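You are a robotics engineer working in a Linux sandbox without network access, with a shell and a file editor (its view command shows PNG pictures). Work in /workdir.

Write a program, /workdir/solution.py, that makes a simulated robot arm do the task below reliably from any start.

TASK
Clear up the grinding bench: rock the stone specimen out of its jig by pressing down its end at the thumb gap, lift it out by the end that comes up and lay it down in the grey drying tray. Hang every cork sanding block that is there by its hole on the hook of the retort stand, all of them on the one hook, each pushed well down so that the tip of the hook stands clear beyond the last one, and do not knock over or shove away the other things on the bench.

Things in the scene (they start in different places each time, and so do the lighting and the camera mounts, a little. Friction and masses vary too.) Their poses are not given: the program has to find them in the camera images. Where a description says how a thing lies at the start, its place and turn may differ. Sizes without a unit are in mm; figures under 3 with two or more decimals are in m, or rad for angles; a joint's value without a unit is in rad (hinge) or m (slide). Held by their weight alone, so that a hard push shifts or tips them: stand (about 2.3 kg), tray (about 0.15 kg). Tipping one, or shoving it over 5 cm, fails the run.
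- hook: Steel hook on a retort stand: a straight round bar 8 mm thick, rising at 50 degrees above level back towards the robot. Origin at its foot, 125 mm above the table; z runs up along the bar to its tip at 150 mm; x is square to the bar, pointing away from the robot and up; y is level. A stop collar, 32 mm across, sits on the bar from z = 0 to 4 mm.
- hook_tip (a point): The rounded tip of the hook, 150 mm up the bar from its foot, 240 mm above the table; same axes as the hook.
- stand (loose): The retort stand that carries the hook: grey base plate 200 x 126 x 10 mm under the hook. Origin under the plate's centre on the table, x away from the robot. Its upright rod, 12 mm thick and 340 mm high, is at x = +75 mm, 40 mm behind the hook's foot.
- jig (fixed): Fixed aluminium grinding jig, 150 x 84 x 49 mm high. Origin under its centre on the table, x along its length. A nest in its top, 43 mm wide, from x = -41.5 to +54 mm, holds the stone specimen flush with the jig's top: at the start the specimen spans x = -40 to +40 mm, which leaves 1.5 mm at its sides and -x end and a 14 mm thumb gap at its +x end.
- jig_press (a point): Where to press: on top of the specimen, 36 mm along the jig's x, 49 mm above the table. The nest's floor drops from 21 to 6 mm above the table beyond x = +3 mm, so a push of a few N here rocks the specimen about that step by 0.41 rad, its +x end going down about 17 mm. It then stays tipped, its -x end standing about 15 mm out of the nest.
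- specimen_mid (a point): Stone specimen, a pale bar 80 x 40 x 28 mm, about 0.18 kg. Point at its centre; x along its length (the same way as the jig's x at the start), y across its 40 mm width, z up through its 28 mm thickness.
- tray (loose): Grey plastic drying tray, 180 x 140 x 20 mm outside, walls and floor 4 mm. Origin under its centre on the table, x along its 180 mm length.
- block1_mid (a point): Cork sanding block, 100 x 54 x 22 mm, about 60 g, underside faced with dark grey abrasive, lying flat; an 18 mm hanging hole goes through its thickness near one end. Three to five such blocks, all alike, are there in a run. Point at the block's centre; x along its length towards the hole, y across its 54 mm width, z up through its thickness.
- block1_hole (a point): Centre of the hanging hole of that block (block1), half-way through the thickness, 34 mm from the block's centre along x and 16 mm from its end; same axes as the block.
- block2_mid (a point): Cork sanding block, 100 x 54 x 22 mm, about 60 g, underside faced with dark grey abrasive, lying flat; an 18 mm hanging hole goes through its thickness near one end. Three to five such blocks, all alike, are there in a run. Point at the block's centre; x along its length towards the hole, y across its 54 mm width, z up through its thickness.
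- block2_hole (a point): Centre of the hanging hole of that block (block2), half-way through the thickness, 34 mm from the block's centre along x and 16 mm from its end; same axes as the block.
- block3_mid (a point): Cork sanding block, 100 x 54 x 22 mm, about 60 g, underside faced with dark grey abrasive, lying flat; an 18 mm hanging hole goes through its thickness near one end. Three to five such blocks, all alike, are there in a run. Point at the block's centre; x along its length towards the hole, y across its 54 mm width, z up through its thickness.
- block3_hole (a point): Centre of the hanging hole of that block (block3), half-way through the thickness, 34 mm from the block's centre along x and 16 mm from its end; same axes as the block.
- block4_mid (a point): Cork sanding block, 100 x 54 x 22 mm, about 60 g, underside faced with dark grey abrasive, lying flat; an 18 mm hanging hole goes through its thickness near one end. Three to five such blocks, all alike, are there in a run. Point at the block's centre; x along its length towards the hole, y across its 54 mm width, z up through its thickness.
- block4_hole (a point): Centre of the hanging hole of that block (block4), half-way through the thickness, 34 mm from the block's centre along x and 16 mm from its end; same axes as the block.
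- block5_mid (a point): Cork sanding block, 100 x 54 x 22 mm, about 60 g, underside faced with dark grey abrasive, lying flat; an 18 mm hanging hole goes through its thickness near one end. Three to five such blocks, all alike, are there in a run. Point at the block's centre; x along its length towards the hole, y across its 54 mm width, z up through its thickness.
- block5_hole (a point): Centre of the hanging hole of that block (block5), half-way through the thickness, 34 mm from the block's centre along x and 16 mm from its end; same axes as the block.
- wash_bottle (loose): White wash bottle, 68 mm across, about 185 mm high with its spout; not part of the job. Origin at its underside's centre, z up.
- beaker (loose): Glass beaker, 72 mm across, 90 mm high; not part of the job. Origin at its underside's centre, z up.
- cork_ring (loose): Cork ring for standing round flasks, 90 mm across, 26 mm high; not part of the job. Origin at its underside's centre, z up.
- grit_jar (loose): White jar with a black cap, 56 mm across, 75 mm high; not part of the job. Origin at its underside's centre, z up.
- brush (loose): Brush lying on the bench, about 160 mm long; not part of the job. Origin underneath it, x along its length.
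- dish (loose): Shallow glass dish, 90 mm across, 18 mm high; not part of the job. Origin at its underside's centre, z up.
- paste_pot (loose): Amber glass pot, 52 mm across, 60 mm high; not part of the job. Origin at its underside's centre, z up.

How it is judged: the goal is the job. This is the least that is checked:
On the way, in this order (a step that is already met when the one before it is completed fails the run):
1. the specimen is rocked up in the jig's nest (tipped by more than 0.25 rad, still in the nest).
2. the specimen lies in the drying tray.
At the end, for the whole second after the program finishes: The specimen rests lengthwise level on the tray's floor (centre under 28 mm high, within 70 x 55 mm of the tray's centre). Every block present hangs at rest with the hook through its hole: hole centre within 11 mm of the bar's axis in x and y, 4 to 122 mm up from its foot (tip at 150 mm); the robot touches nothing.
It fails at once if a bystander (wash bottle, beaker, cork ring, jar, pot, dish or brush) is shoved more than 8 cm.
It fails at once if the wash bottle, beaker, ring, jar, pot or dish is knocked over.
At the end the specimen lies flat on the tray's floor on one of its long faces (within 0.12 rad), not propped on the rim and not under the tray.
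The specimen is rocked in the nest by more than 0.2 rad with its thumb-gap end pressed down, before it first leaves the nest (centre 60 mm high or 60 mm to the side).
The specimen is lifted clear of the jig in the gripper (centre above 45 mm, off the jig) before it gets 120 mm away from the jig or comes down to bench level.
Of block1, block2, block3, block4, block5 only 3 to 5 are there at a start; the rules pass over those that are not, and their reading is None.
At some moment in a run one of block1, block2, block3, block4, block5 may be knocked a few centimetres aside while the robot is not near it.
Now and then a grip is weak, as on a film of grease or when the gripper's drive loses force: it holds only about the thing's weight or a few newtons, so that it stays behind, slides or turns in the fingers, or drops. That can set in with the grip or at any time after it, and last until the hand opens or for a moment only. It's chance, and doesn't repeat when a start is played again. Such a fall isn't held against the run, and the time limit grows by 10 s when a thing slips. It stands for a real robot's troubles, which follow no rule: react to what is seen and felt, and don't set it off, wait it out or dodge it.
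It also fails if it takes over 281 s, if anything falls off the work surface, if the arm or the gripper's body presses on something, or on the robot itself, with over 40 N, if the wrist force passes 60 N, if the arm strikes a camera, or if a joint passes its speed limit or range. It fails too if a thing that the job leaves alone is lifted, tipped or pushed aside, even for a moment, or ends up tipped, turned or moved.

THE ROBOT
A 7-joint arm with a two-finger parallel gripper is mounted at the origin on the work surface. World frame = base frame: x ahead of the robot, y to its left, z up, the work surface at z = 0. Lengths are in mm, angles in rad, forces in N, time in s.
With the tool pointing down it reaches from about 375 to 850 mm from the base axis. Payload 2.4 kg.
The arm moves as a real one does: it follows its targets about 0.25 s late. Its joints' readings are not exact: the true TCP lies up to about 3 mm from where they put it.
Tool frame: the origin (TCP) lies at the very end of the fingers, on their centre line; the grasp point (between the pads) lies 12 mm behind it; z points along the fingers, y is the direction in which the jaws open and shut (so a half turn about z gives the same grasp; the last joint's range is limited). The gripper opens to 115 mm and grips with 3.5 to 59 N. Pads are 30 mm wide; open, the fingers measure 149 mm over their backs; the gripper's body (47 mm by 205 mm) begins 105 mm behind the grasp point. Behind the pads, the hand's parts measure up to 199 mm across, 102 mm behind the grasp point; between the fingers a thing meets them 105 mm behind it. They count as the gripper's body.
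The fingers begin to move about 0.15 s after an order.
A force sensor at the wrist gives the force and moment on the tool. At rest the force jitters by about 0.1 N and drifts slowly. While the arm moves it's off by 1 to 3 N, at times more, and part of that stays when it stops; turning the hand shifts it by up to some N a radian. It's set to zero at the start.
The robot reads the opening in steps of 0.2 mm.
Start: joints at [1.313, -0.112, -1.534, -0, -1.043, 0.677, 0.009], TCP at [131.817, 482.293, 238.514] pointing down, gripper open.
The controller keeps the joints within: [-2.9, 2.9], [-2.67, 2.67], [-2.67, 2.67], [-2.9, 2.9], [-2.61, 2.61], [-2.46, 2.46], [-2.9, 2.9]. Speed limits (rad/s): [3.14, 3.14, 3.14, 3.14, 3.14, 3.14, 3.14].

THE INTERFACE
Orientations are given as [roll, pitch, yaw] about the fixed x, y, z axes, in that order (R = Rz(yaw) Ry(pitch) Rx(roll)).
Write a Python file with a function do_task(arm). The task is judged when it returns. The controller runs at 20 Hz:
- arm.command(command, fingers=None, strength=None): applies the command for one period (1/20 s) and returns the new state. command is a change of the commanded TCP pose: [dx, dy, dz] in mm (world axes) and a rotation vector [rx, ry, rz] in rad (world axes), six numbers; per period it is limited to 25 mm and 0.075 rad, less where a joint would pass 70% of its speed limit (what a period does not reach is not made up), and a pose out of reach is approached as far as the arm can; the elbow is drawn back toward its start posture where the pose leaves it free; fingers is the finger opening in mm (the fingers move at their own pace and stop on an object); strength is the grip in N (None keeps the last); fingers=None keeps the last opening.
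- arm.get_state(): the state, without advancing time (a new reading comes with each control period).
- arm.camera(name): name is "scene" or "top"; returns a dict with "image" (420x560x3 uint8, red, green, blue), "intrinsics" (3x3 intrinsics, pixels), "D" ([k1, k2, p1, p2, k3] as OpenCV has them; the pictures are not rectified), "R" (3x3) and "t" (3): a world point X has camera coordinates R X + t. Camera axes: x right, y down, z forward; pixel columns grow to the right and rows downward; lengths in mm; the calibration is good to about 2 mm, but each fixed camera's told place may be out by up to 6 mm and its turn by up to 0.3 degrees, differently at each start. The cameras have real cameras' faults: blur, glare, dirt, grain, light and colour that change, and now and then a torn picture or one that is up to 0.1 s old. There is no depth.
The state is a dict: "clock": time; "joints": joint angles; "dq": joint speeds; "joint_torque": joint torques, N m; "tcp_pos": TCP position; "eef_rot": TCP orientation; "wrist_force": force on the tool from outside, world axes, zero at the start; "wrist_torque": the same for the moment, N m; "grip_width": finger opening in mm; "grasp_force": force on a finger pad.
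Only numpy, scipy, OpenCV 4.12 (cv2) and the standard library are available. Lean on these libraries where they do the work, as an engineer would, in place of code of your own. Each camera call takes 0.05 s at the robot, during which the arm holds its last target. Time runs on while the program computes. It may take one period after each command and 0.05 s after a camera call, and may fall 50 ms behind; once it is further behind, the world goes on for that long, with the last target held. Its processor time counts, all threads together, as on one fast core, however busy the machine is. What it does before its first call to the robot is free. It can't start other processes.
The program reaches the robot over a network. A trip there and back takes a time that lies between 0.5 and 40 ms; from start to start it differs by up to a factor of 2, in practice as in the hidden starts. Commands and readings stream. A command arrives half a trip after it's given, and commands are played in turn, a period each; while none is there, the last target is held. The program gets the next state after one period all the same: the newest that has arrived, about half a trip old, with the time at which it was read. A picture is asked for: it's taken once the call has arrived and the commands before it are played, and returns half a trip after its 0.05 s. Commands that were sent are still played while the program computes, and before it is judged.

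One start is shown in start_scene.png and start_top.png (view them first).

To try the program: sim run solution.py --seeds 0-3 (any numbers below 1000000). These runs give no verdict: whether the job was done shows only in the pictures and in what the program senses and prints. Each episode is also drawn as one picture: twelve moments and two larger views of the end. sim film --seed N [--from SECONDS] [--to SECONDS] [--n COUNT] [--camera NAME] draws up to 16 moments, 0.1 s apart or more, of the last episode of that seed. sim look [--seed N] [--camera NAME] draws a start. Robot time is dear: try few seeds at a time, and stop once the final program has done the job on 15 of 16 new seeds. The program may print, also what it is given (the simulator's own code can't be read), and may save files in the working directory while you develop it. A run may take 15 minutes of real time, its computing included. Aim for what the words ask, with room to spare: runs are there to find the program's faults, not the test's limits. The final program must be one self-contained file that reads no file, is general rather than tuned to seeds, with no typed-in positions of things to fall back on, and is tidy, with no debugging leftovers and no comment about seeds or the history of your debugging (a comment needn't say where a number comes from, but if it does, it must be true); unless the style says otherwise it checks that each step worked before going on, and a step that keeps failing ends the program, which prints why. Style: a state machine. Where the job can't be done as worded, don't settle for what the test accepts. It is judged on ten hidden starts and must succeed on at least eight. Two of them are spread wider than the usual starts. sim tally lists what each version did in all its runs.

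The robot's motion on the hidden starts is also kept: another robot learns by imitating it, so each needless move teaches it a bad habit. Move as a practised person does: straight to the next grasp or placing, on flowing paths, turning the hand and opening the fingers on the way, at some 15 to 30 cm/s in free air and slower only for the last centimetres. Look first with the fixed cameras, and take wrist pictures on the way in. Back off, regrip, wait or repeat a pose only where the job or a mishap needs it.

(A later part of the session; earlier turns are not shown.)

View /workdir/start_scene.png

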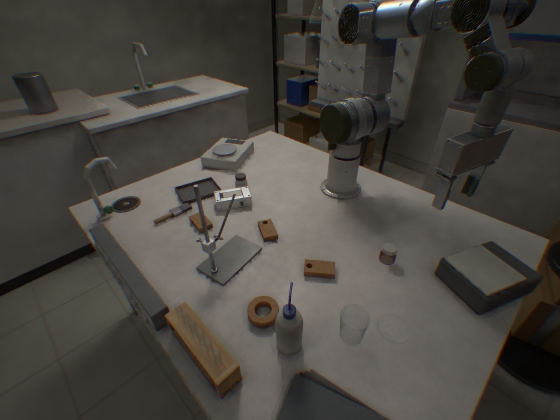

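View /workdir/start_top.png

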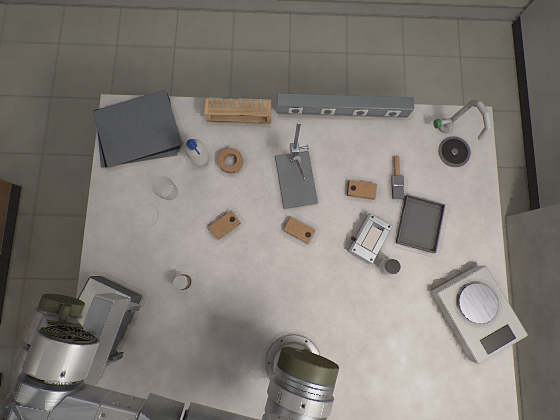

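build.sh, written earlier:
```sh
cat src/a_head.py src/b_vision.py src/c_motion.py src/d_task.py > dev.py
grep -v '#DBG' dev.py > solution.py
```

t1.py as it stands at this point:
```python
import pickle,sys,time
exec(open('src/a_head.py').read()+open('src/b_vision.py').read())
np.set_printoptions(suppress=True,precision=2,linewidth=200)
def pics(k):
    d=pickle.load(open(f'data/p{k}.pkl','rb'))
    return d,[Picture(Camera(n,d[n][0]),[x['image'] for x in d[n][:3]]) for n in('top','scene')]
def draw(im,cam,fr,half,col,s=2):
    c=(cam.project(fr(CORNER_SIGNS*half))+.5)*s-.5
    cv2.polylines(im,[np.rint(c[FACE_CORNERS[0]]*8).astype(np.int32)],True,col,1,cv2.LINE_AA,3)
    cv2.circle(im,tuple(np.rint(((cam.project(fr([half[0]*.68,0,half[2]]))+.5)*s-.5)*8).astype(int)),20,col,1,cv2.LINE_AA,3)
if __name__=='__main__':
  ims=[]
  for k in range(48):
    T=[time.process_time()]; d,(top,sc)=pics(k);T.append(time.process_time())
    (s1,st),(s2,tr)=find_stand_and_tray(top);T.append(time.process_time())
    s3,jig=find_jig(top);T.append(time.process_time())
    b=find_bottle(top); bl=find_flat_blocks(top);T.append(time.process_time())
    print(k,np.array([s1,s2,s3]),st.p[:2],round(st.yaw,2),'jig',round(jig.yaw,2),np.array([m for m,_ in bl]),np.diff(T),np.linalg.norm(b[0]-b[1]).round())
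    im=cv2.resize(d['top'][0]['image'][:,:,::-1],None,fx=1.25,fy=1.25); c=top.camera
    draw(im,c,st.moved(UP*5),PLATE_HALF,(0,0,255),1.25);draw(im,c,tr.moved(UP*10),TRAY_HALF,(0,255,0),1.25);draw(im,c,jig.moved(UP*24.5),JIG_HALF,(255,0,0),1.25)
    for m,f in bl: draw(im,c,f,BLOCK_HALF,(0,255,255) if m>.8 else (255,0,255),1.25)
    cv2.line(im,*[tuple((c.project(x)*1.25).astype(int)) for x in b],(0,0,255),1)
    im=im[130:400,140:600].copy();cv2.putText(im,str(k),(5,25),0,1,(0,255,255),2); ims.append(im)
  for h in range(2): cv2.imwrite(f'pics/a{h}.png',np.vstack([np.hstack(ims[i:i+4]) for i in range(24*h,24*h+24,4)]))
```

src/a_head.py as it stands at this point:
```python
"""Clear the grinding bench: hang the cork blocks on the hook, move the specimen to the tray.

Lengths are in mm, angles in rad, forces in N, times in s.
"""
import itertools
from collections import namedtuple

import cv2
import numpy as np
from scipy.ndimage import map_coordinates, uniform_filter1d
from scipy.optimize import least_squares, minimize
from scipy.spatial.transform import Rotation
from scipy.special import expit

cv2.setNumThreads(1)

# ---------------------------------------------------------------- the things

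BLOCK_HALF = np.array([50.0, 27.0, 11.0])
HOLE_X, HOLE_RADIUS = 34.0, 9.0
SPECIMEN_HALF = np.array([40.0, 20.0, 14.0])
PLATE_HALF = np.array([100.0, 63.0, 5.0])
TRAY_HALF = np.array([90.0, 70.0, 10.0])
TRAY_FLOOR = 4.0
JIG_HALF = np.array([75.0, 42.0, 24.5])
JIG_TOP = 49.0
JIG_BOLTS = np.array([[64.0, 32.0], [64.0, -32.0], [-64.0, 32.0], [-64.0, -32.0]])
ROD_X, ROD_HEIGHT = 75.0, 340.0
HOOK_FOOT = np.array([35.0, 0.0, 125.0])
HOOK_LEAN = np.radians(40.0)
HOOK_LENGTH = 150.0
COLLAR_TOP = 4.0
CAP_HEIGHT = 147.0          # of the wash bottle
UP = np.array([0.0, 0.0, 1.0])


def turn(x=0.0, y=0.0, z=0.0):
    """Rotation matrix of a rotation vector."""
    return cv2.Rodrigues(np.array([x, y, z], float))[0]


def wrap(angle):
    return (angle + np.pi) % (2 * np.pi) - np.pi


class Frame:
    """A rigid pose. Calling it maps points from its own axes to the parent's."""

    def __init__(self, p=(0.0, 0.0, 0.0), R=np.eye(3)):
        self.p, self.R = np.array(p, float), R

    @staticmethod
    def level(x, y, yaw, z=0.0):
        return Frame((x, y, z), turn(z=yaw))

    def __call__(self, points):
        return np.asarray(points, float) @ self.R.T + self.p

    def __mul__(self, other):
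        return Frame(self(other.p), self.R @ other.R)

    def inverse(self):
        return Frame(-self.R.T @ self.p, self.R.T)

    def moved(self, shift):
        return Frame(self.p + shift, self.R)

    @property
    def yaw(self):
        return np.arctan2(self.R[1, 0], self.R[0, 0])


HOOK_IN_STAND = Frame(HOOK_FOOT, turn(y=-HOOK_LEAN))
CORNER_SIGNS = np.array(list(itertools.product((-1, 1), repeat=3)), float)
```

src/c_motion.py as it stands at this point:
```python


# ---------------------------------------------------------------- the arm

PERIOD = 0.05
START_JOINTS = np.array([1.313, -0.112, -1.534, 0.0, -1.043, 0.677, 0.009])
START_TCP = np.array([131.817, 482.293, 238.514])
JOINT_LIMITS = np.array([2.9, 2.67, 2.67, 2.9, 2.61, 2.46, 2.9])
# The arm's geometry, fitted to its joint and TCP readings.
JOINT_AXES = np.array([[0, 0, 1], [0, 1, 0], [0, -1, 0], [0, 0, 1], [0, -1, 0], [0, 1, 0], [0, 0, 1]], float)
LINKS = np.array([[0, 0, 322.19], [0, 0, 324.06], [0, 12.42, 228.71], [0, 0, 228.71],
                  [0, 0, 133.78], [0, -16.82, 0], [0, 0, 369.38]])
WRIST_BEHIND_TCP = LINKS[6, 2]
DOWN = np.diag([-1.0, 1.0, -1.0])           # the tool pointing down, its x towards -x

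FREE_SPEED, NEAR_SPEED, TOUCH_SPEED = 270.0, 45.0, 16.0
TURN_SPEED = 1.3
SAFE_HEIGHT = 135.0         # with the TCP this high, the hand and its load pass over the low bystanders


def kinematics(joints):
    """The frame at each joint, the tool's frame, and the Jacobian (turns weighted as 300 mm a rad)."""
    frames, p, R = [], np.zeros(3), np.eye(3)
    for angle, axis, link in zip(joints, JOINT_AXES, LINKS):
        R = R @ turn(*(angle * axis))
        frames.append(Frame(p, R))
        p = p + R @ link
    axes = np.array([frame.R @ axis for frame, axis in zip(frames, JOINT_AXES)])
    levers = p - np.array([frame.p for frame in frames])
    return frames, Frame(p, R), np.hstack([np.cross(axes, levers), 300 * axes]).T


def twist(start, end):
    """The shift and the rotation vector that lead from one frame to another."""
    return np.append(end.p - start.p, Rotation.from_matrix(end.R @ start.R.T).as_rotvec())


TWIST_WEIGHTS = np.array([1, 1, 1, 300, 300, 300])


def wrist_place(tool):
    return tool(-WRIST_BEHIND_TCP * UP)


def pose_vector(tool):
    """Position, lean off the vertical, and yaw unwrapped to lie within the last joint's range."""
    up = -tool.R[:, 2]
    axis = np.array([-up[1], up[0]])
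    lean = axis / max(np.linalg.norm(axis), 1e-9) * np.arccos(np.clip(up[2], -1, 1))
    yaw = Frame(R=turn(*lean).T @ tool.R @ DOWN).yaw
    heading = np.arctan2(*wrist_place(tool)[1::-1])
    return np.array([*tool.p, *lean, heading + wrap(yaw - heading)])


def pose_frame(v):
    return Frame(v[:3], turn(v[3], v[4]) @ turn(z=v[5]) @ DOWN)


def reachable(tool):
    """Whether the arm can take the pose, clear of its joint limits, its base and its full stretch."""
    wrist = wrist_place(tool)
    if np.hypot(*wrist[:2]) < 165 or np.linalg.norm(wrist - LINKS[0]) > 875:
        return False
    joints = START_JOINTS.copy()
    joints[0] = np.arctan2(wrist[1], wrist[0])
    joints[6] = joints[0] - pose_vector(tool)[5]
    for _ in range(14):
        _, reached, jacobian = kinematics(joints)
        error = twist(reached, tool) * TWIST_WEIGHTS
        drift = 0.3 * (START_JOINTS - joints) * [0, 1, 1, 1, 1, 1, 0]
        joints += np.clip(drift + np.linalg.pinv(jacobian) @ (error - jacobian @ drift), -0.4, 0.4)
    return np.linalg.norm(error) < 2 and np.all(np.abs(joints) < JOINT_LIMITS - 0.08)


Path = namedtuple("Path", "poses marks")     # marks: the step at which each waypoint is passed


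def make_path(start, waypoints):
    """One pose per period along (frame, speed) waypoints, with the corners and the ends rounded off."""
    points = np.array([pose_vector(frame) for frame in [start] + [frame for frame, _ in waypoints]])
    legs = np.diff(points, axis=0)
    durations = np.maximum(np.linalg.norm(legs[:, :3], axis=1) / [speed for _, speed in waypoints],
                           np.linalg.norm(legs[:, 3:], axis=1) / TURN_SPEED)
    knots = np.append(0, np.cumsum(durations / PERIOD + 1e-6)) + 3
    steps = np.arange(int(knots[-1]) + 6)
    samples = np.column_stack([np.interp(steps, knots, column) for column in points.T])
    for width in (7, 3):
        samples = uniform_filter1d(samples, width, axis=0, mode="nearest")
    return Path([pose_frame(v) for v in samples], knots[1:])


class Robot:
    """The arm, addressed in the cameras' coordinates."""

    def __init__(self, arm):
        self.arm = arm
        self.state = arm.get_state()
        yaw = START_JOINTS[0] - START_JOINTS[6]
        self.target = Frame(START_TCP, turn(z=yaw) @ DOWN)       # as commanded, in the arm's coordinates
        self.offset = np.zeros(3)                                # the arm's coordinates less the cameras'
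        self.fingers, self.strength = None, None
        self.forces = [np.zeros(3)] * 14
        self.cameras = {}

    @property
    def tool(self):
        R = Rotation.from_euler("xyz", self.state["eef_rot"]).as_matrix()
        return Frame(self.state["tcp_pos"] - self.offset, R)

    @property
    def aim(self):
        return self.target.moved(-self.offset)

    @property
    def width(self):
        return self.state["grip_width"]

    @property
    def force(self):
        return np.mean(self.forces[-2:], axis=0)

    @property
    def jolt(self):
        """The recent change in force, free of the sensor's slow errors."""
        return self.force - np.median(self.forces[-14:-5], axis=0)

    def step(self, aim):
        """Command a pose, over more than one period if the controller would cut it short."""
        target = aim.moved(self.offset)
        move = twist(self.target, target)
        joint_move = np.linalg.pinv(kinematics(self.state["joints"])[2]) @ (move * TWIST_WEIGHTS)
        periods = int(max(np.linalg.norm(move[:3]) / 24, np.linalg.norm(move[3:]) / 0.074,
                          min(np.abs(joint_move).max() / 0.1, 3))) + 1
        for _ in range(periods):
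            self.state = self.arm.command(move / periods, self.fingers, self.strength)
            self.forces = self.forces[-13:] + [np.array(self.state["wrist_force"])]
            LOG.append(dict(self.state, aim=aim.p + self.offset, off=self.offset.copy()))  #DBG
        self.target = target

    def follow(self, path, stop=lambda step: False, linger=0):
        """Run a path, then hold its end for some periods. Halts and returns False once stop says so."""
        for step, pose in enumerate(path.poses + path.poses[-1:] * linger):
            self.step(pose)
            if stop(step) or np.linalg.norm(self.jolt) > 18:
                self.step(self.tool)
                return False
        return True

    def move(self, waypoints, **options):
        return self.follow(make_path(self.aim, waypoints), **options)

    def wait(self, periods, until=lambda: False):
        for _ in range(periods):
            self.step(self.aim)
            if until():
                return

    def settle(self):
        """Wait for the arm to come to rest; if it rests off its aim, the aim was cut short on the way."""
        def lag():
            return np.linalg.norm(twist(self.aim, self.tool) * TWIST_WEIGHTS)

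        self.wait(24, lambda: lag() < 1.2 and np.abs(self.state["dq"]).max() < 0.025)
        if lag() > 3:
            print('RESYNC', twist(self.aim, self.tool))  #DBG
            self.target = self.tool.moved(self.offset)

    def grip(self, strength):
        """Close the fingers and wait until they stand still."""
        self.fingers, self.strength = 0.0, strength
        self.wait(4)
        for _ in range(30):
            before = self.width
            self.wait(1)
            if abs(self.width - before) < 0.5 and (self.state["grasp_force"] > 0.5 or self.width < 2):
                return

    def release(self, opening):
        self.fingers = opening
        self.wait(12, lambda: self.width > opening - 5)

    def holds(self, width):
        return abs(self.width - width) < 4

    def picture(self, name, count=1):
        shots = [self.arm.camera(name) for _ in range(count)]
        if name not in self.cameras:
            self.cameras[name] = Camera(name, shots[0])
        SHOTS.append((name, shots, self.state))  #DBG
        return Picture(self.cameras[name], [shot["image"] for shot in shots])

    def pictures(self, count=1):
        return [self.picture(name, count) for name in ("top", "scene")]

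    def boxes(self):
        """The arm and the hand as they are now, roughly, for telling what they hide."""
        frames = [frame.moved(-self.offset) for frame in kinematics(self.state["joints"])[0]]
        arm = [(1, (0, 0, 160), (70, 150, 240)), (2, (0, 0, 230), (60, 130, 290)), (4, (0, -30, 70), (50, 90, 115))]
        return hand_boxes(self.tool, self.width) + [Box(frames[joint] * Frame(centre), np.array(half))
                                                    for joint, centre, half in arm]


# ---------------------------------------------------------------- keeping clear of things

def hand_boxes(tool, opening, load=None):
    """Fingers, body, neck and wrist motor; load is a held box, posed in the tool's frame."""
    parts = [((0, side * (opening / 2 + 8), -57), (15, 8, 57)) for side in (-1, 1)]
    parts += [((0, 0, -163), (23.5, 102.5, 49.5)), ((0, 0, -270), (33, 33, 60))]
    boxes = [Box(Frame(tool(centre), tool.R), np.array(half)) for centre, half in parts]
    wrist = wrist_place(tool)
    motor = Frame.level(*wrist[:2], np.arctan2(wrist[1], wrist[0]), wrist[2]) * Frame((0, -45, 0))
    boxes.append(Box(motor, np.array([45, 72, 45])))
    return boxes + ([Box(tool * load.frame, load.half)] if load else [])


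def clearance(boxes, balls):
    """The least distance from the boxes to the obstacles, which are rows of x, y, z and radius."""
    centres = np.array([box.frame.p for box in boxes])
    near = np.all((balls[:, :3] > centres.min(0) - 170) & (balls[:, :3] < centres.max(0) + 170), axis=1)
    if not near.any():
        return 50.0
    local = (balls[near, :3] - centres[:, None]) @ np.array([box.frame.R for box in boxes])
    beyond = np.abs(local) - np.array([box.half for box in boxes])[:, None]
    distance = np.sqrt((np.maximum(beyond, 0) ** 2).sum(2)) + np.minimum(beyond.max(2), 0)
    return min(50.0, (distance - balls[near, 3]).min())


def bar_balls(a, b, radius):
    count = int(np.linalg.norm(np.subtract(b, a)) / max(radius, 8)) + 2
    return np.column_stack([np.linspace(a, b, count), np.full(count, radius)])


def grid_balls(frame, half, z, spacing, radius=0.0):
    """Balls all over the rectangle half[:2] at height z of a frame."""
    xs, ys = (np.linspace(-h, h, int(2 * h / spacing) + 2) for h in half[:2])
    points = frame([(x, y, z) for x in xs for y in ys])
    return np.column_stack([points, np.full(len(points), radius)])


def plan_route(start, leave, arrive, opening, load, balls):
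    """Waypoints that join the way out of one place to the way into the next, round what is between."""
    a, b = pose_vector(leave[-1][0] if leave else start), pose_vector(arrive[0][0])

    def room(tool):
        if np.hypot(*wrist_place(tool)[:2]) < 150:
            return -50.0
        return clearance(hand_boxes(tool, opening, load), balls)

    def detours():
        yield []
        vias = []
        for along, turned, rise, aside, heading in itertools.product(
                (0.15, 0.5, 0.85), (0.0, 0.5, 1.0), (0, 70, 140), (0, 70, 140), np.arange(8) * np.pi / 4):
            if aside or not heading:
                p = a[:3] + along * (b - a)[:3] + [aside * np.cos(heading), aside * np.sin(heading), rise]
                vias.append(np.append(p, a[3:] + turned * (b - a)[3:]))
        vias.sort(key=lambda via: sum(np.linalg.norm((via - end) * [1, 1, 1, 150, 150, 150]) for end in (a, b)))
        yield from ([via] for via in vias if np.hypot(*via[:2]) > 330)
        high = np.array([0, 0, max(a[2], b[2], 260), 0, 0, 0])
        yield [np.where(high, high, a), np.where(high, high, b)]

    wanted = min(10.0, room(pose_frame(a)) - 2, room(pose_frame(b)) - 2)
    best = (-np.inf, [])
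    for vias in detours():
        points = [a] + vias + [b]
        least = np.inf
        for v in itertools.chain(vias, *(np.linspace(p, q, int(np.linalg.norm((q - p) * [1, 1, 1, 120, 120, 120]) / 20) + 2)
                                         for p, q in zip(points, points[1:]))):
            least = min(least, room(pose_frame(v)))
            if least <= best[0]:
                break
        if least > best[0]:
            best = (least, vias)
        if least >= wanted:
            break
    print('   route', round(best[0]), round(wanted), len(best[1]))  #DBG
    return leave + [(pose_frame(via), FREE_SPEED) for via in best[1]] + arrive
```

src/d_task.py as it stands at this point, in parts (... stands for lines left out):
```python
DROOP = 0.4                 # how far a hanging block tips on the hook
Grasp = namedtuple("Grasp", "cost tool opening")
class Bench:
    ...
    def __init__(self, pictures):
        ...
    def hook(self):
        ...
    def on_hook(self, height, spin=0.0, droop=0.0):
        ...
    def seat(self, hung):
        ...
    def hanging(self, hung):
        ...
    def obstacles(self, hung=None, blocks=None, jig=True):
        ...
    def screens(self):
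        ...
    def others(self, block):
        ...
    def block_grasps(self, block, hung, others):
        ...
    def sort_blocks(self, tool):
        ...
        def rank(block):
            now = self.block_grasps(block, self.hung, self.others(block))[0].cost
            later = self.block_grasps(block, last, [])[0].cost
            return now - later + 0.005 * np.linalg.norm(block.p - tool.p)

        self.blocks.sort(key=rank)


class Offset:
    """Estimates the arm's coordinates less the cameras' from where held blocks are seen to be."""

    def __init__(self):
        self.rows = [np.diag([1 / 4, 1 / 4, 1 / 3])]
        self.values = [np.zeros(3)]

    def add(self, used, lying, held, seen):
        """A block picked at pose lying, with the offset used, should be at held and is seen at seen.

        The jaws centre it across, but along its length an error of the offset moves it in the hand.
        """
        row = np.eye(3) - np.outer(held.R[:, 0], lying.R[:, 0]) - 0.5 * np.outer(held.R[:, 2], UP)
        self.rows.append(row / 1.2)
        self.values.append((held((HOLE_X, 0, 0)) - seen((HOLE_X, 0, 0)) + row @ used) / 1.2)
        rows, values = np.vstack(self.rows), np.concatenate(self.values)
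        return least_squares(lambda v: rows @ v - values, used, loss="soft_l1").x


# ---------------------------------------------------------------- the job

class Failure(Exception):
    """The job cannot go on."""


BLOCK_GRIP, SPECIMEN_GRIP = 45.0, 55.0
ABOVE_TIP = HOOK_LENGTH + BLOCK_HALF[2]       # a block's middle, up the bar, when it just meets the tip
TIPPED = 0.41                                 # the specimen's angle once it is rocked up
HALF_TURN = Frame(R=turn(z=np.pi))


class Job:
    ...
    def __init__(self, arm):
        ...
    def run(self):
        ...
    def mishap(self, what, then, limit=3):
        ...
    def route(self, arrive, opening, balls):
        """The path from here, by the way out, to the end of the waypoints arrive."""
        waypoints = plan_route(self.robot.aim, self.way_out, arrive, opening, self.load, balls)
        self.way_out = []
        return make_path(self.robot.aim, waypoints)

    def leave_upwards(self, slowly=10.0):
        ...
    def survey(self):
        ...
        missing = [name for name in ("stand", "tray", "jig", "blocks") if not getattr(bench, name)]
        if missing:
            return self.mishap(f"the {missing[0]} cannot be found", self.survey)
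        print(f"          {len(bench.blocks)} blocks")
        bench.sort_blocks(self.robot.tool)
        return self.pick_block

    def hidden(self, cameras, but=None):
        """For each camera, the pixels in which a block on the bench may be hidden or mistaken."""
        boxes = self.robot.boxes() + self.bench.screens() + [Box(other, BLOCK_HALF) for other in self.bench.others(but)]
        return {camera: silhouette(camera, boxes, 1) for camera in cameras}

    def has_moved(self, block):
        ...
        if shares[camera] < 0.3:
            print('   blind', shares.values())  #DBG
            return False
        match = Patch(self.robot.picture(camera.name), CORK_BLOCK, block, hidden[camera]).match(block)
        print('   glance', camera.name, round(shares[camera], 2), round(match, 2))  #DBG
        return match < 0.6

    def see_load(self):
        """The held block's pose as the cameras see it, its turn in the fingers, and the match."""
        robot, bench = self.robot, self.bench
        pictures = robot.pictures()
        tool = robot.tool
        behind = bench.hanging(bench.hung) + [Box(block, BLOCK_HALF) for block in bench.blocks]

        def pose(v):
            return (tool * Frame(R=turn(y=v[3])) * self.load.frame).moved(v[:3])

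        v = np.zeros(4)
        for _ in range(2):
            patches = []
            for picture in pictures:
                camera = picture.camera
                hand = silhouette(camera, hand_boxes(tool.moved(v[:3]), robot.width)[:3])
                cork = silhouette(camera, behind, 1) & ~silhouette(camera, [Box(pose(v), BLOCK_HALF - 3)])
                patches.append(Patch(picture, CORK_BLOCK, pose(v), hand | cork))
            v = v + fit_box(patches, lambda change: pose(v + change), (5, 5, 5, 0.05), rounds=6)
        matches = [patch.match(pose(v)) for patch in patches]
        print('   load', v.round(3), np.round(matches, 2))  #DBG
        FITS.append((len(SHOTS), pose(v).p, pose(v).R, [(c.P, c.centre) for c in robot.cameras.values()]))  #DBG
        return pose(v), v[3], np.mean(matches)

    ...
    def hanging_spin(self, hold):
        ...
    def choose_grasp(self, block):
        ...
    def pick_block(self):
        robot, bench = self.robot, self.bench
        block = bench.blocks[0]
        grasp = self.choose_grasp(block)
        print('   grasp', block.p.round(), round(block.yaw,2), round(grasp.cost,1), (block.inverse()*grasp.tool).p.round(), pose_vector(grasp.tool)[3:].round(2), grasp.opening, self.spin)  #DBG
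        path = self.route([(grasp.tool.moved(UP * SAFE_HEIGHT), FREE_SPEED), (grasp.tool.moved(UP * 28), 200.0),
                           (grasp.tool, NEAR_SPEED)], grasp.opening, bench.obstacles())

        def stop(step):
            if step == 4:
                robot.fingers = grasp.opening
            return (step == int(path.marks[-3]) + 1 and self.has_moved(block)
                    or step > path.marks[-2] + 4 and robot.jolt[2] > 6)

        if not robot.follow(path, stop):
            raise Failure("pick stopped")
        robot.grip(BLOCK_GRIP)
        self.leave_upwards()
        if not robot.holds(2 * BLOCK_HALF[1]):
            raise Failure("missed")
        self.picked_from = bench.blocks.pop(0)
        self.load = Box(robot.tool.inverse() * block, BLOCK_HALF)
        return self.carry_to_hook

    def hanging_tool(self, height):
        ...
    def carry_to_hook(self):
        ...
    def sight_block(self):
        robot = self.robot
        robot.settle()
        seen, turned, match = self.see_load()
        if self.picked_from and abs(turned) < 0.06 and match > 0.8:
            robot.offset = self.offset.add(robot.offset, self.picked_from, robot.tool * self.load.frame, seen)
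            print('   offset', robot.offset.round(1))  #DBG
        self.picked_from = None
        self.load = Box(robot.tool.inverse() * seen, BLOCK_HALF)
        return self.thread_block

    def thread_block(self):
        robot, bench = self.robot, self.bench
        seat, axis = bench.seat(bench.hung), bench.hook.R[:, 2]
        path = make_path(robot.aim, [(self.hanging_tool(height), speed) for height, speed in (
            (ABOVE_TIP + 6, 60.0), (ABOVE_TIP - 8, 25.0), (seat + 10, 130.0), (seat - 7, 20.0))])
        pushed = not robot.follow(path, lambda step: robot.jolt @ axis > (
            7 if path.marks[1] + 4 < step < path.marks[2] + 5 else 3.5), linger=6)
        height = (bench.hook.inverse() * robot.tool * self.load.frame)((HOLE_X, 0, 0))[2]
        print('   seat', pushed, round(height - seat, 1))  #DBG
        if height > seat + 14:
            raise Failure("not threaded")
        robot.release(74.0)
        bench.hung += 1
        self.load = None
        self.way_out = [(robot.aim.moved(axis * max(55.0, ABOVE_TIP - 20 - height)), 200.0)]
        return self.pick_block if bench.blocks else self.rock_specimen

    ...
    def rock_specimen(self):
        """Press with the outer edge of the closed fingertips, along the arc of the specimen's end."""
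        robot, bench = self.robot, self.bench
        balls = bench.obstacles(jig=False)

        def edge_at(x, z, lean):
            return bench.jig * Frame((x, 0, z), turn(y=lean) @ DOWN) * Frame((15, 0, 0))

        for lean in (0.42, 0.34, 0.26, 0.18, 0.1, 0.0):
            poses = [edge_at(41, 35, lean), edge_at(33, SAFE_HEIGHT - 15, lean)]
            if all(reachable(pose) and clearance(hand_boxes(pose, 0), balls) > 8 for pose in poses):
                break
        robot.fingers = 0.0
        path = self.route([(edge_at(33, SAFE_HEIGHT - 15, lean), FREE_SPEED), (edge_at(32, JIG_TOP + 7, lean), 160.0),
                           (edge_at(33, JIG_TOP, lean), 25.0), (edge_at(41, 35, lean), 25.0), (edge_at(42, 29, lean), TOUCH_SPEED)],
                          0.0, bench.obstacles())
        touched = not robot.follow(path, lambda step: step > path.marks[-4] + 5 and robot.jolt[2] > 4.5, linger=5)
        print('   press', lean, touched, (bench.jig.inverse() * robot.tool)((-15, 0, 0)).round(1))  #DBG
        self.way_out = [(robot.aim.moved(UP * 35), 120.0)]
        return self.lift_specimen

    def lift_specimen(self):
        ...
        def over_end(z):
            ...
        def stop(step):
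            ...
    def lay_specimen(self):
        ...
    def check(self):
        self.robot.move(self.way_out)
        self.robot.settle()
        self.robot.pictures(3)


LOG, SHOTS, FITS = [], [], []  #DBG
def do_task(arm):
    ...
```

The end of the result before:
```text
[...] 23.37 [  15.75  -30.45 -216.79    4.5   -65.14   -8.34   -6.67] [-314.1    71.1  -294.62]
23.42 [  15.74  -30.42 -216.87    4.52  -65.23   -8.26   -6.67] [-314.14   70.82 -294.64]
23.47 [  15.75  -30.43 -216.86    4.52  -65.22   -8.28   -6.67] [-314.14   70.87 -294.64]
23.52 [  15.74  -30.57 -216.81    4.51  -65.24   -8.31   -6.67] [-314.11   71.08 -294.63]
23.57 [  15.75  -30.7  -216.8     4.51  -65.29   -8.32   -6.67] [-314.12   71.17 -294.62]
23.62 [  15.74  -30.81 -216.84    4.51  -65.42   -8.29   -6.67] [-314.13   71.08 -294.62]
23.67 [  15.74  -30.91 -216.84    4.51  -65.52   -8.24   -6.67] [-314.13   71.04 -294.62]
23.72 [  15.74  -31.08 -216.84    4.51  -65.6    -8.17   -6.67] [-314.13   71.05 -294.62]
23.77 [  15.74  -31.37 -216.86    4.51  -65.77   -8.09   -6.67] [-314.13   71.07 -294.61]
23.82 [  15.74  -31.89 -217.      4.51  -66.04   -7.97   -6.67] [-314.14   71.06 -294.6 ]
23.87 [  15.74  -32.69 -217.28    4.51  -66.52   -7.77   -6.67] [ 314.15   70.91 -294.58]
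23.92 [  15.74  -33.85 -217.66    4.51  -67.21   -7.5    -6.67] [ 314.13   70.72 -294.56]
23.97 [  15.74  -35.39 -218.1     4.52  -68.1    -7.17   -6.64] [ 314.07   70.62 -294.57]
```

```bash
cd /workdir; cat > ed.py <<'E'
def sub(fn,*pairs):
    s=open(fn).read()
    for a,b in zip(pairs[::2],pairs[1::2]):
        if isinstance(a,tuple):
            i=s.index(a[0]); j=s.index(a[1],i); s=s[:i]+b+s[j:]
        else:
            assert s.count(a)==1,(s.count(a),a); s=s.replace(a,b)
    open(fn,'w').write(s)
E
python3 - <<'E'
from ed import sub
sub('src/a_head.py','from scipy.spatial.t','from scipy.signal import lfilter\nfrom scipy.spatial.t')
sub('src/c_motion.py',
('Path = namedtuple','class Robot'),'''Path = namedtuple("Path", "poses marks")     # marks: the step at which each waypoint is passed


def make_path(start, waypoints):
    """One pose vector per period along (frame, speed) waypoints, the corners and the ends rounded off."""
    points = np.array([pose_vector(frame) for frame in [start] + [frame for frame, _ in waypoints]])
    legs = np.diff(points, axis=0)
    durations = np.maximum(np.linalg.norm(legs[:, :3], axis=1) / [speed for _, speed in waypoints],
                           np.linalg.norm(legs[:, 3:], axis=1) / TURN_SPEED)
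    knots = np.append(0, np.cumsum(durations / PERIOD + 1e-6)) + 3
    steps = np.arange(int(knots[-1]) + 6)
    poses = np.column_stack([np.interp(steps, knots, column) for column in points.T])
    for width in (7, 3):
        poses = uniform_filter1d(poses, width, axis=0, mode="nearest")
    return Path(poses, knots[1:])


''',
('''        for step, pose in enumerate(path.poses +''','''            if stop(step) or'''),'''        for step in range(len(path.poses) + linger):
            self.step(pose_frame(path.poses[min(step, len(path.poses) - 1)]))
''',
'''        return np.mean(self.forces[-2:], axis=0)''','''        return self.forces[-1]''',
('def plan_route','    def detours'),'''def plan_route(start, leave, arrive, opening, load, balls):
    """A path that joins the way out of one place to the way into the next, round what is between."""
    a, b = pose_vector(leave[-1][0] if leave else start), pose_vector(arrive[0][0])

    def room(v):
        tool = pose_frame(v)
        if np.hypot(*wrist_place(tool)[:2]) < 150:
            return -50.0
        return clearance(hand_boxes(tool, opening, load), balls)

''',
('''    wanted = min(10.0''','''    return leave + [(pose_frame(via)'''),'''    wanted = min(10.0, room(a) - 3, room(b) - 3)
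    best_room, best_path = -np.inf, None
    for vias in detours():
        if any(room(via) <= best_room for via in vias):
            continue
        path = make_path(start, leave + [(pose_frame(via), FREE_SPEED) for via in vias] + arrive)
        lagging = path.poses[0] + lfilter([0.28], [1, -0.72], path.poses - path.poses[0], axis=0)
        first = int(path.marks[len(leave) - 1]) if leave else 0
        between = lagging[first + 2:int(path.marks[-len(arrive)]) + 5:2]
        least = np.inf
        for v in sorted(between, key=lambda v: np.linalg.norm(v - between[len(between) // 2])):
            least = min(least, room(v))
            if least <= best_room:
                break
        if least > best_room:
            best_room, best_path = least, path
        if least >= wanted:
            break
    print('   route', round(best_room), round(wanted), len(vias))  #DBG
''','''    return leave + [(pose_frame(via), FREE_SPEED) for via in best[1]] + arrive''','''    return best_path''')
sub('src/d_task.py',
'''        waypoints = plan_route(self.robot.aim, self.way_out, arrive, opening, self.load, balls)
        self.way_out = []
        return make_path(self.robot.aim, waypoints)''','''        way_out, self.way_out = self.way_out, []
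        return plan_route(self.robot.aim, way_out, arrive, opening, self.load, balls)''',
('    def hidden(self','    def see_load'),'''    def hidden(self, but=None):
        """For each camera, the pixels in which a block on the bench may be hidden or mistaken."""
        boxes = self.robot.boxes() + self.bench.screens() + [Box(other, BLOCK_HALF) for other in self.bench.others(but)]
        return {camera: silhouette(camera, boxes, 1) for camera in self.robot.cameras.values()}

    def has_moved(self, block, take):
        """Whether a block has left its place, by the camera that sees most of it; take gives its picture."""
        hidden = self.hidden(block)
        shares = {camera: 1 - mask[silhouette(camera, [Box(block, BLOCK_HALF)])].mean()
                  for camera, mask in hidden.items()}
        camera = max(shares, key=shares.get)
        if shares[camera] < 0.3:
            print('   blind', shares.values())  #DBG
            return False
        match = Patch(take(camera.name), CORK_BLOCK, block, hidden[camera]).match(block)
        if match < 0.9: print('   glance', camera.name, round(shares[camera], 2), round(match, 2))  #DBG
        return match < 0.7

    def find_again(self, block, pictures):
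        """Look for a block near where it was, and note its new place. False if it is not to be seen."""
        hidden = self.hidden(block)
        match, found = max((spot_block(picture, block.p, 130, hidden) for picture in pictures), key=lambda fit: fit[0])
        print('   again', match, found.p - block.p, found.yaw - block.yaw)  #DBG
        if match < 0.88:
            return False
        self.bench.blocks = [found if other is block else other for other in self.bench.blocks]
        return True

    def follow_stand(self, pictures):
        """Fit the stand anew from what is visible of it, since pushing on the hook makes it creep."""
        robot, bench = self.robot, self.bench
        boxes = hand_boxes(robot.tool, robot.width, self.load) + bench.hanging(bench.hung)
        edges = []
        for picture in pictures:
            hidden = silhouette(picture.camera, boxes, 2)
            edges += [edge for edge in stand_edges(picture, bench.stand, 3.0)
                      if not hidden[tuple(np.rint(edge.seen[::-1]).astype(int))]]
        if len(edges) >= 12:
            print('   stand', len(edges), bench.stand.inverse()(fit_edges(edges, bench.stand).p).round(1))  #DBG
            bench.stand = fit_edges(edges, bench.stand)

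''',
'''    def see_load(self):''','''    def see_load(self, pictures):''','''        pictures = robot.pictures()
        tool = robot.tool
''','''        tool = robot.tool
''',
'self.has_moved(block)\n','self.has_moved(block, robot.picture)\n',
'''            raise Failure("pick stopped")''','''            robot.settle()
            if self.find_again(block, robot.pictures()):
                return self.mishap("a block has moved", self.pick_block)
            raise Failure("pick stopped")''',
'''        seen, turned, match = self.see_load()
''','''        pictures = robot.pictures()
        if self.bench.hung:
            self.follow_stand(pictures)
        for block in self.bench.blocks:
            if self.has_moved(block, {picture.camera.name: picture for picture in pictures}.get):
                self.find_again(block, pictures)
        seen, turned, match = self.see_load(pictures)
''',
('class Offset','# ---------------------------------------------------------------- the job'),'''class Offset:
    """Estimates the arm's coordinates less the cameras' from where held blocks are seen to be.

    The unknowns are the offset in x and y, and its height at the hook and on the bench.
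    """

    def __init__(self):
        self.rows = [np.diag([1 / 4, 1 / 4, 1 / 2, 1 / 2])]
        self.values = [np.zeros(4)]

    def add(self, used, lying, held, seen):
        """A block picked at pose lying, with the offset used, should be at held and is seen at seen.

        The jaws centre it across, but along its length an error of the offset moves it in the hand.
        """
        row = np.column_stack([np.eye(3) - np.outer(held.R[:, 0], lying.R[:, 0]), -held.R[:, 2]])
        miss = held((HOLE_X, 0, 0)) - seen((HOLE_X, 0, 0))
        self.rows.append(row / 1.2)
        self.values.append((miss + row[:, :3] @ used) / 1.2)
        rows, values = np.vstack(self.rows), np.concatenate(self.values)
        estimate = least_squares(lambda v: rows @ v - values, np.zeros(4), loss="soft_l1").x
        print('   est', estimate.round(1), ((rows @ estimate - values)[4:] * 1.2).round(1))  #DBG
        return np.append(estimate[:2], 0.0)


''',
'''            print('   offset', robot.offset.round(1))  #DBG
''','',
'''(seat + 10, 130.0), (seat - 7, 20.0))])''','''(seat + 14, 130.0), (seat + 4, 40.0), (seat - 6, 11.0))])''',
'''            7 if path.marks[1] + 4 < step < path.marks[2] + 5 else 3.5), linger=6)''','''            7 if path.marks[1] + 4 < step < path.marks[2] + 6 else 3), linger=6)''',
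'''        robot.release(74.0)
''','''        robot.fingers = 74.0
        robot.step(robot.aim.moved(axis * 1.5))
        robot.release(74.0)
''',
'''        robot.fingers = 0.0
        path = self.route([(edge_at''','''        path = self.route([(edge_at''',
'''                          0.0, bench.obstacles())
        touched = not robot.follow(path, lambda step: step > path.marks[-4] + 5 and robot.jolt[2] > 4.5, linger=5)
''','''                          robot.width, bench.obstacles())

        def stop(step):
            if step >= path.marks[-5] - 10 and step > path.marks[0] + 6:
                robot.fingers = 0.0
            return step > path.marks[-4] + 5 and robot.jolt[2] > 4.5

        touched = not robot.follow(path, stop, linger=5)
''')
E
sh build.sh; sim run dev.py --seeds 1-4 | grep -v "^    0\.[0-9]"
```

```text
seed 1: ran (49.44 s, 0.74 s of it while the program computed)
  peaks (forces smoothed over 0.04 s; joint_speed as a share of its limit): {'wrist_N': 8.39, 'joint_speed': 0.46}
  printed:
       0.0 s  survey
       0.0 s  pick_block
       grasp [334. 294.  11.] -0.72 0.0 [-10.   0.  -6.] [ 0.   -0.   -0.72] 74.0 0.0
       route 50 10 0
       4.7 s  carry_to_hook
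       route 32 10 0
       7.0 s  sight_block
       load [ 1.824  1.211  4.206 -0.02 ] [0.97 0.94]
       est [-0.1 -1.4 -3.2  0.4] [ 0.7 -0.4  0.7]
       7.5 s  thread_block
       seat True 1.1
      10.9 s  pick_block
       grasp [426. 377.  11.] -2.89 0.0 [-10.   0.  -6.] [ 0.   -0.    3.39] 74.0 0.0
       route 15 10 0
      16.1 s  carry_to_hook
       route 28 10 0
      19.8 s  sight_block
       stand 40 [ 1.5 -0.1  0. ]
       load [ 0.079 -0.546  2.375 -0.018] [0.97 0.92]
       est [ 0.2 -1.2 -3.1  0.2] [ 0.8 -0.2  1.   0.1 -0.3 -0.1]
      20.2 s  thread_block
       seat True 1.7
      23.3 s  pick_block
       grasp [464. 162.  11.] -2.92 0.0 [-10.   0.  -6.] [ 0.   -0.    0.23] 74.0 0.3
       route 39 10 0
      26.5 s  carry_to_hook
       route 29 10 0
      29.9 s  sight_block
       stand 38 [1. 0. 0.]
       load [-0.412  0.063  2.261  0.025] [0.96 0.97]
       est [ 0.4 -1.2 -3.1  0.2] [ 0.9 -0.2  0.8  0.6 -0.3  0.  -0.6 -0.  -0.1]
      30.4 s  thread_block
       seat True 2.3
      33.3 s  pick_block
       grasp [451.  47.  11.] -0.35 0.0 [-10.  -0.  -6.] [ 0.   -0.   -0.35] 74.0 0.0
       route 37 10 0
      37.6 s  carry_to_hook
       route 26 10 0
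      39.5 s  sight_block
       stand 37 [0.2 0.1 0. ]
       load [ 0.378 -1.642  2.544 -0.017] [0.92 0.92]
       est [ 0.3 -0.9 -3.   0.3] [ 1.1  0.1  1.   0.5 -0.   0.  -0.7  0.2 -0.1  0.1 -1.4 -0.1]
      39.9 s  thread_block
       seat True 3.4
      42.6 s  pick_block
       grasp [ 686. -194.   11.] 1.25 0.0 [-10.   0.  -6.] [ 0.   -0.    1.25] 74.0 0.0
       route 16 10 0
       glance scene 1.0 0.0
       again 0.9721944571451443 [-31.60779805  48.19877815   0.        ] 0.23932934831440678
              a block has moved
      45.4 s  pick_block
       grasp [ 654. -146.   11.] 1.49 101.2 [-38.   0.   5.] [ 0.3  -0.02  1.49] 62.0 0.45
       route 50 10 0
    Stopped: missed
    runs/r2884_643.pkl
seed 2: ran (55.92 s, 0.87 s of it while the program computed)
  peaks (forces smoothed over 0.04 s; joint_speed as a share of its limit): {'wrist_N': 14.0, 'joint_speed': 0.44}
  printed:
       0.0 s  survey
       0.0 s  pick_block
       grasp [462. 280.  11.] 2.09 0.0 [-10.   0.  -6.] [ 0.   -0.    2.09] 74.0 0.0
       route 50 10 0
       4.6 s  carry_to_hook
       route 27 10 0
       7.6 s  sight_block
       load [1.345 2.206 1.915 0.024] [0.92 0.95]
       est [-2.5 -1.7 -0.7  0.5] [0.1 0.3 0.3]
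       8.1 s  thread_block
       seat True 1.1
      11.4 s  pick_block
       grasp [435. 127.  11.] 1.24 0.0 [-10.  -0.  -6.] [ 0.   -0.    1.24] 74.0 0.0
       route 25 10 0
      15.4 s  carry_to_hook
       route 24 10 0
      17.8 s  sight_block
       stand 44 [0.7 0.3 0. ]
       load [-0.979  0.707  2.653  0.021] [0.9  0.93]
       est [-2.5 -1.8 -1.2  0.5] [ 0.2  0.2 -0.1  0.1  0.4  0.6]
      18.3 s  thread_block
       seat True 1.2
      21.4 s  pick_block
       grasp [649. 230.  11.] 1.4 0.0 [-10.   0.  -6.] [ 0.  -0.   1.4] 74.0 0.0
       route 15 10 1
      25.4 s  carry_to_hook
       route 16 10 0
      27.9 s  sight_block
       stand 41 [1.2 0.  0. ]
       load [-0.993  0.359  1.399  0.028] [0.92 0.94]
       est [-2.6 -1.9 -0.9  0.4] [ 0.1  0.1  0.2  0.   0.3  0.9  0.1  0.1 -0.7]
      28.4 s  thread_block
       seat True 0.6
      31.5 s  pick_block
       grasp [ 695. -181.   11.] -1.98 6.3 [20.  0. -6.] [ 0.   -0.   -1.98] 74.0 0.0
       route 13 10 1
      35.8 s  carry_to_hook
       route 17 10 1
      38.5 s  sight_block
       stand 40 [1.2 0.  0. ]
       load [-1.713  1.386  0.415 -0.017] [0.89 0.93]
       est [-2.1 -1.7 -0.7  0.5] [ 0.6  0.3  0.4  0.2  0.5  0.9  0.4  0.3 -0.6 -1.   1.5 -0.3]
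      39.1 s  thread_block
       seat True 2.7
      41.9 s  rock_specimen
       route 13 10 1
       press 0.42 True [40.5 -1.5 33.8]
      46.1 s  lift_specimen
       touch True [-12.7  -1.   48. ]
       grip 39.342 [-1.39540639  0.0627029  10.69373058]
      48.8 s  lay_specimen
       route 50 10 0
       lay True [ 2.6 -1.5  1.3] 39.342
      52.8 s  check
    runs/r2999_812.pkl
seed 3: ran (51.92 s, 0.53 s of it while the program computed)
  peaks (forces smoothed over 0.04 s; joint_speed as a share of its limit): {'wrist_N': 7.12, 'joint_speed': 0.68}
  printed:
       0.0 s  survey
       0.0 s  pick_block
       grasp [350. 392.  11.] -2.75 0.0 [-10.  -0.  -6.] [ 0.   -0.    3.53] 74.0 0.0
       route 50 10 0
       4.8 s  carry_to_hook
       route 30 10 0
       8.7 s  sight_block
       load [ 2.205 -2.65   3.25  -0.011] [0.93 0.9 ]
       est [-2.   2.4 -1.6  1.3] [-0.1 -0.3  0.5]
       9.1 s  thread_block
       seat True 0.9
      12.5 s  pick_block
       grasp [363. 291.  11.] 0.53 0.0 [-10.   0.  -6.] [ 0.   -0.    0.53] 74.0 0.0
       route 31 10 0
      16.9 s  carry_to_hook
       route 30 10 0
      19.7 s  sight_block
       stand 42 [ 1.4 -0.5  0. ]
       load [-0.713  0.448  2.966 -0.013] [0.93 0.9 ]
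       est [-1.8  2.2 -2.   1.2] [ 0.2 -0.5  0.1 -0.2  0.2  0.4]
      20.2 s  thread_block
       seat True 1.1
      23.4 s  pick_block
       grasp [493. 316.  11.] -1.48 0.0 [-10.   0.  -6.] [ 0.   -0.   -1.48] 74.0 0.0
       route 28 10 0
      28.4 s  carry_to_hook
       route 26 10 0
      31.3 s  sight_block
    RESYNC [-0.22921539  2.40901995 -1.79183527  0.00513756  0.00482927 -0.0064591 ]
       stand 39 [1.8 0.2 0. ]
       load [-0.074  0.863  3.006 -0.018] [0.92 0.92]
       est [-1.7  1.8 -2.2  1.1] [ 0.3 -0.8 -0.  -0.1 -0.1  0.3 -0.1  0.5  0.3]
      32.5 s  thread_block
       seat True 2.0
      35.5 s  pick_block
       grasp [477.  32.  11.] 0.87 0.0 [-10.   0.  -6.] [ 0.   -0.    0.87] 74.0 0.0
       route 26 10 0
       glance scene 1.0 0.0
       again 0.9870572917147638 [-2.30125088e+01  6.76768729e+01  2.27373675e-13] -0.006982798438699422
              a block has moved
      38.0 s  pick_block
       grasp [454.  99.  11.] 0.86 0.0 [-10.   0.  -6.] [ 0.   -0.    0.86] 74.0 0.0
       route 48 10 0
      40.7 s  carry_to_hook
       route 23 10 0
      42.8 s  sight_block
       stand 39 [ 0.3 -0.   0. ]
       load [-2.467  0.389  3.867  0.029] [0.94 0.91]
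       est [-1.7  1.7 -2.   1.4] [ 0.4 -1.  -0.   0.2 -0.3  0.4 -0.   0.4  0.2 -0.6  0.3  0. ]
      44.0 s  thread_block
       seat True 2.5
      46.8 s  pick_block
       grasp [ 579. -315.   11.] 2.95 2.1 [-10.   0.  -6.] [ 0.   -0.   -0.19] 67.20567159031307 0.0
       route 14 10 1
       blind dict_values([np.float64(0.0), np.float64(0.04938271604938271)])
      49.9 s  carry_to_hook
       route 11 10 1
    Stopped: dropped
    runs/r3129_644.pkl
seed 4: ran (60.41 s, 0.61 s of it while the program computed)
  peaks (forces smoothed over 0.04 s; joint_speed as a share of its limit): {'wrist_N': 11.09, 'joint_speed': 0.4}
  printed:
       0.0 s  survey
       0.0 s  pick_block
       grasp [295. 327.  11.] -0.75 0.0 [-10.   0.  -6.] [ 0.   -0.   -0.75] 74.0 0.0
       route 50 10 0
       4.7 s  carry_to_hook
       route 37 10 0
       7.4 s  sight_block
       load [-1.467  0.914  0.896 -0.024] [0.94 0.88]
       est [ 2.2 -0.6  0.5  1.2] [-0.8  0.6 -0.2]
       7.8 s  thread_block
       seat True -0.3
      11.2 s  pick_block
       grasp [505. 418.  11.] 1.38 0.0 [-10.   0.  -6.] [ 0.   -0.    1.38] 74.0 0.0
       route 28 10 0
      15.5 s  carry_to_hook
       route 29 10 0
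      18.2 s  sight_block
       stand 40 [ 0.7 -0.5  0. ]
       load [-0.226 -0.012 -0.322 -0.012] [0.95 0.89]
       est [ 2.3 -0.7  0.5  1. ] [-0.9  0.6  0.   0.1 -0.1 -0.2]
      18.7 s  thread_block
       seat True -0.1
      21.9 s  pick_block
       grasp [564. 274.  11.] -1.09 0.0 [-10.   0.  -6.] [ 0.   -0.   -1.09] 74.0 0.0
       route 32 10 0
      25.6 s  carry_to_hook
       route 24 10 0
      27.8 s  sight_block
       stand 40 [ 0.9 -0.   0. ]
       load [-1.078  0.825 -0.546 -0.017] [0.94 0.9 ]
       est [ 2.4 -0.6  0.9  1.4] [-0.6  0.6  0.1  0.4 -0.1 -0.2 -0.7  0.8 -0.2]
      28.3 s  thread_block
       seat True 0.1
      31.4 s  pick_block
       grasp [484.  -3.  11.] -0.25 0.0 [-10.   0.  -6.] [ 0.   -0.   -0.25] 74.0 0.0
       route 41 10 0
      34.4 s  carry_to_hook
       route 21 10 0
      36.1 s  sight_block
       stand 41 [1.1 0.1 0. ]
       load [-1.304  0.485  0.159  0.003] [0.96 0.89]
       est [ 2.1 -0.6  1.   1.7] [-0.6  0.5  0.1  0.4 -0.2 -0.2 -0.6  0.7 -0.2 -0.2  0.2 -0. ]
      36.7 s  thread_block
       seat True 1.7
      39.5 s  pick_block
       grasp [ 652. -236.   11.] -2.52 0.0 [-10.   0.  -6.] [ 0.   -0.   -2.52] 74.0 0.0
       route 12 10 1
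      43.7 s  carry_to_hook
       route 23 10 1
      46.8 s  sight_block
       stand 38 [-0.  0.  0.]
       load [-2.219  1.555 -1.586 -0.007] [0.95 0.88]
       est [ 3.2 -0.8  1.1  1. ] [-0.6  0.5  0.1  1.  -0.2  0.4 -0.5  0.7 -0.1 -0.4  0.3 -0.2 -0.1  1.2
     -0.5]
      47.2 s  thread_block
       seat True 2.4
      49.8 s  rock_specimen
       route 13 10 0
       press 0.42 True [40.5 -0.6 34.1]
      53.5 s  lift_specimen
       touch True [-12.2  -0.5  48.3]
       grip 39.342 [-0.48478644  0.20328105  9.59893193]
      56.0 s  lay_specimen
       route 50 10 0
       lay True [  62.  -204.7   37.7] 21.912000000000003
      57.4 s  check
    runs/r2895_512.pkl
seed 1 drawn, picture: /workdir/pics/film_55_1.png
seed 2 drawn, picture: /workdir/pics/film_55_2.png
seed 3 drawn, picture: /workdir/pics/film_55_3.png
seed 4 drawn, picture: /workdir/pics/film_55_4.png
4 run
```

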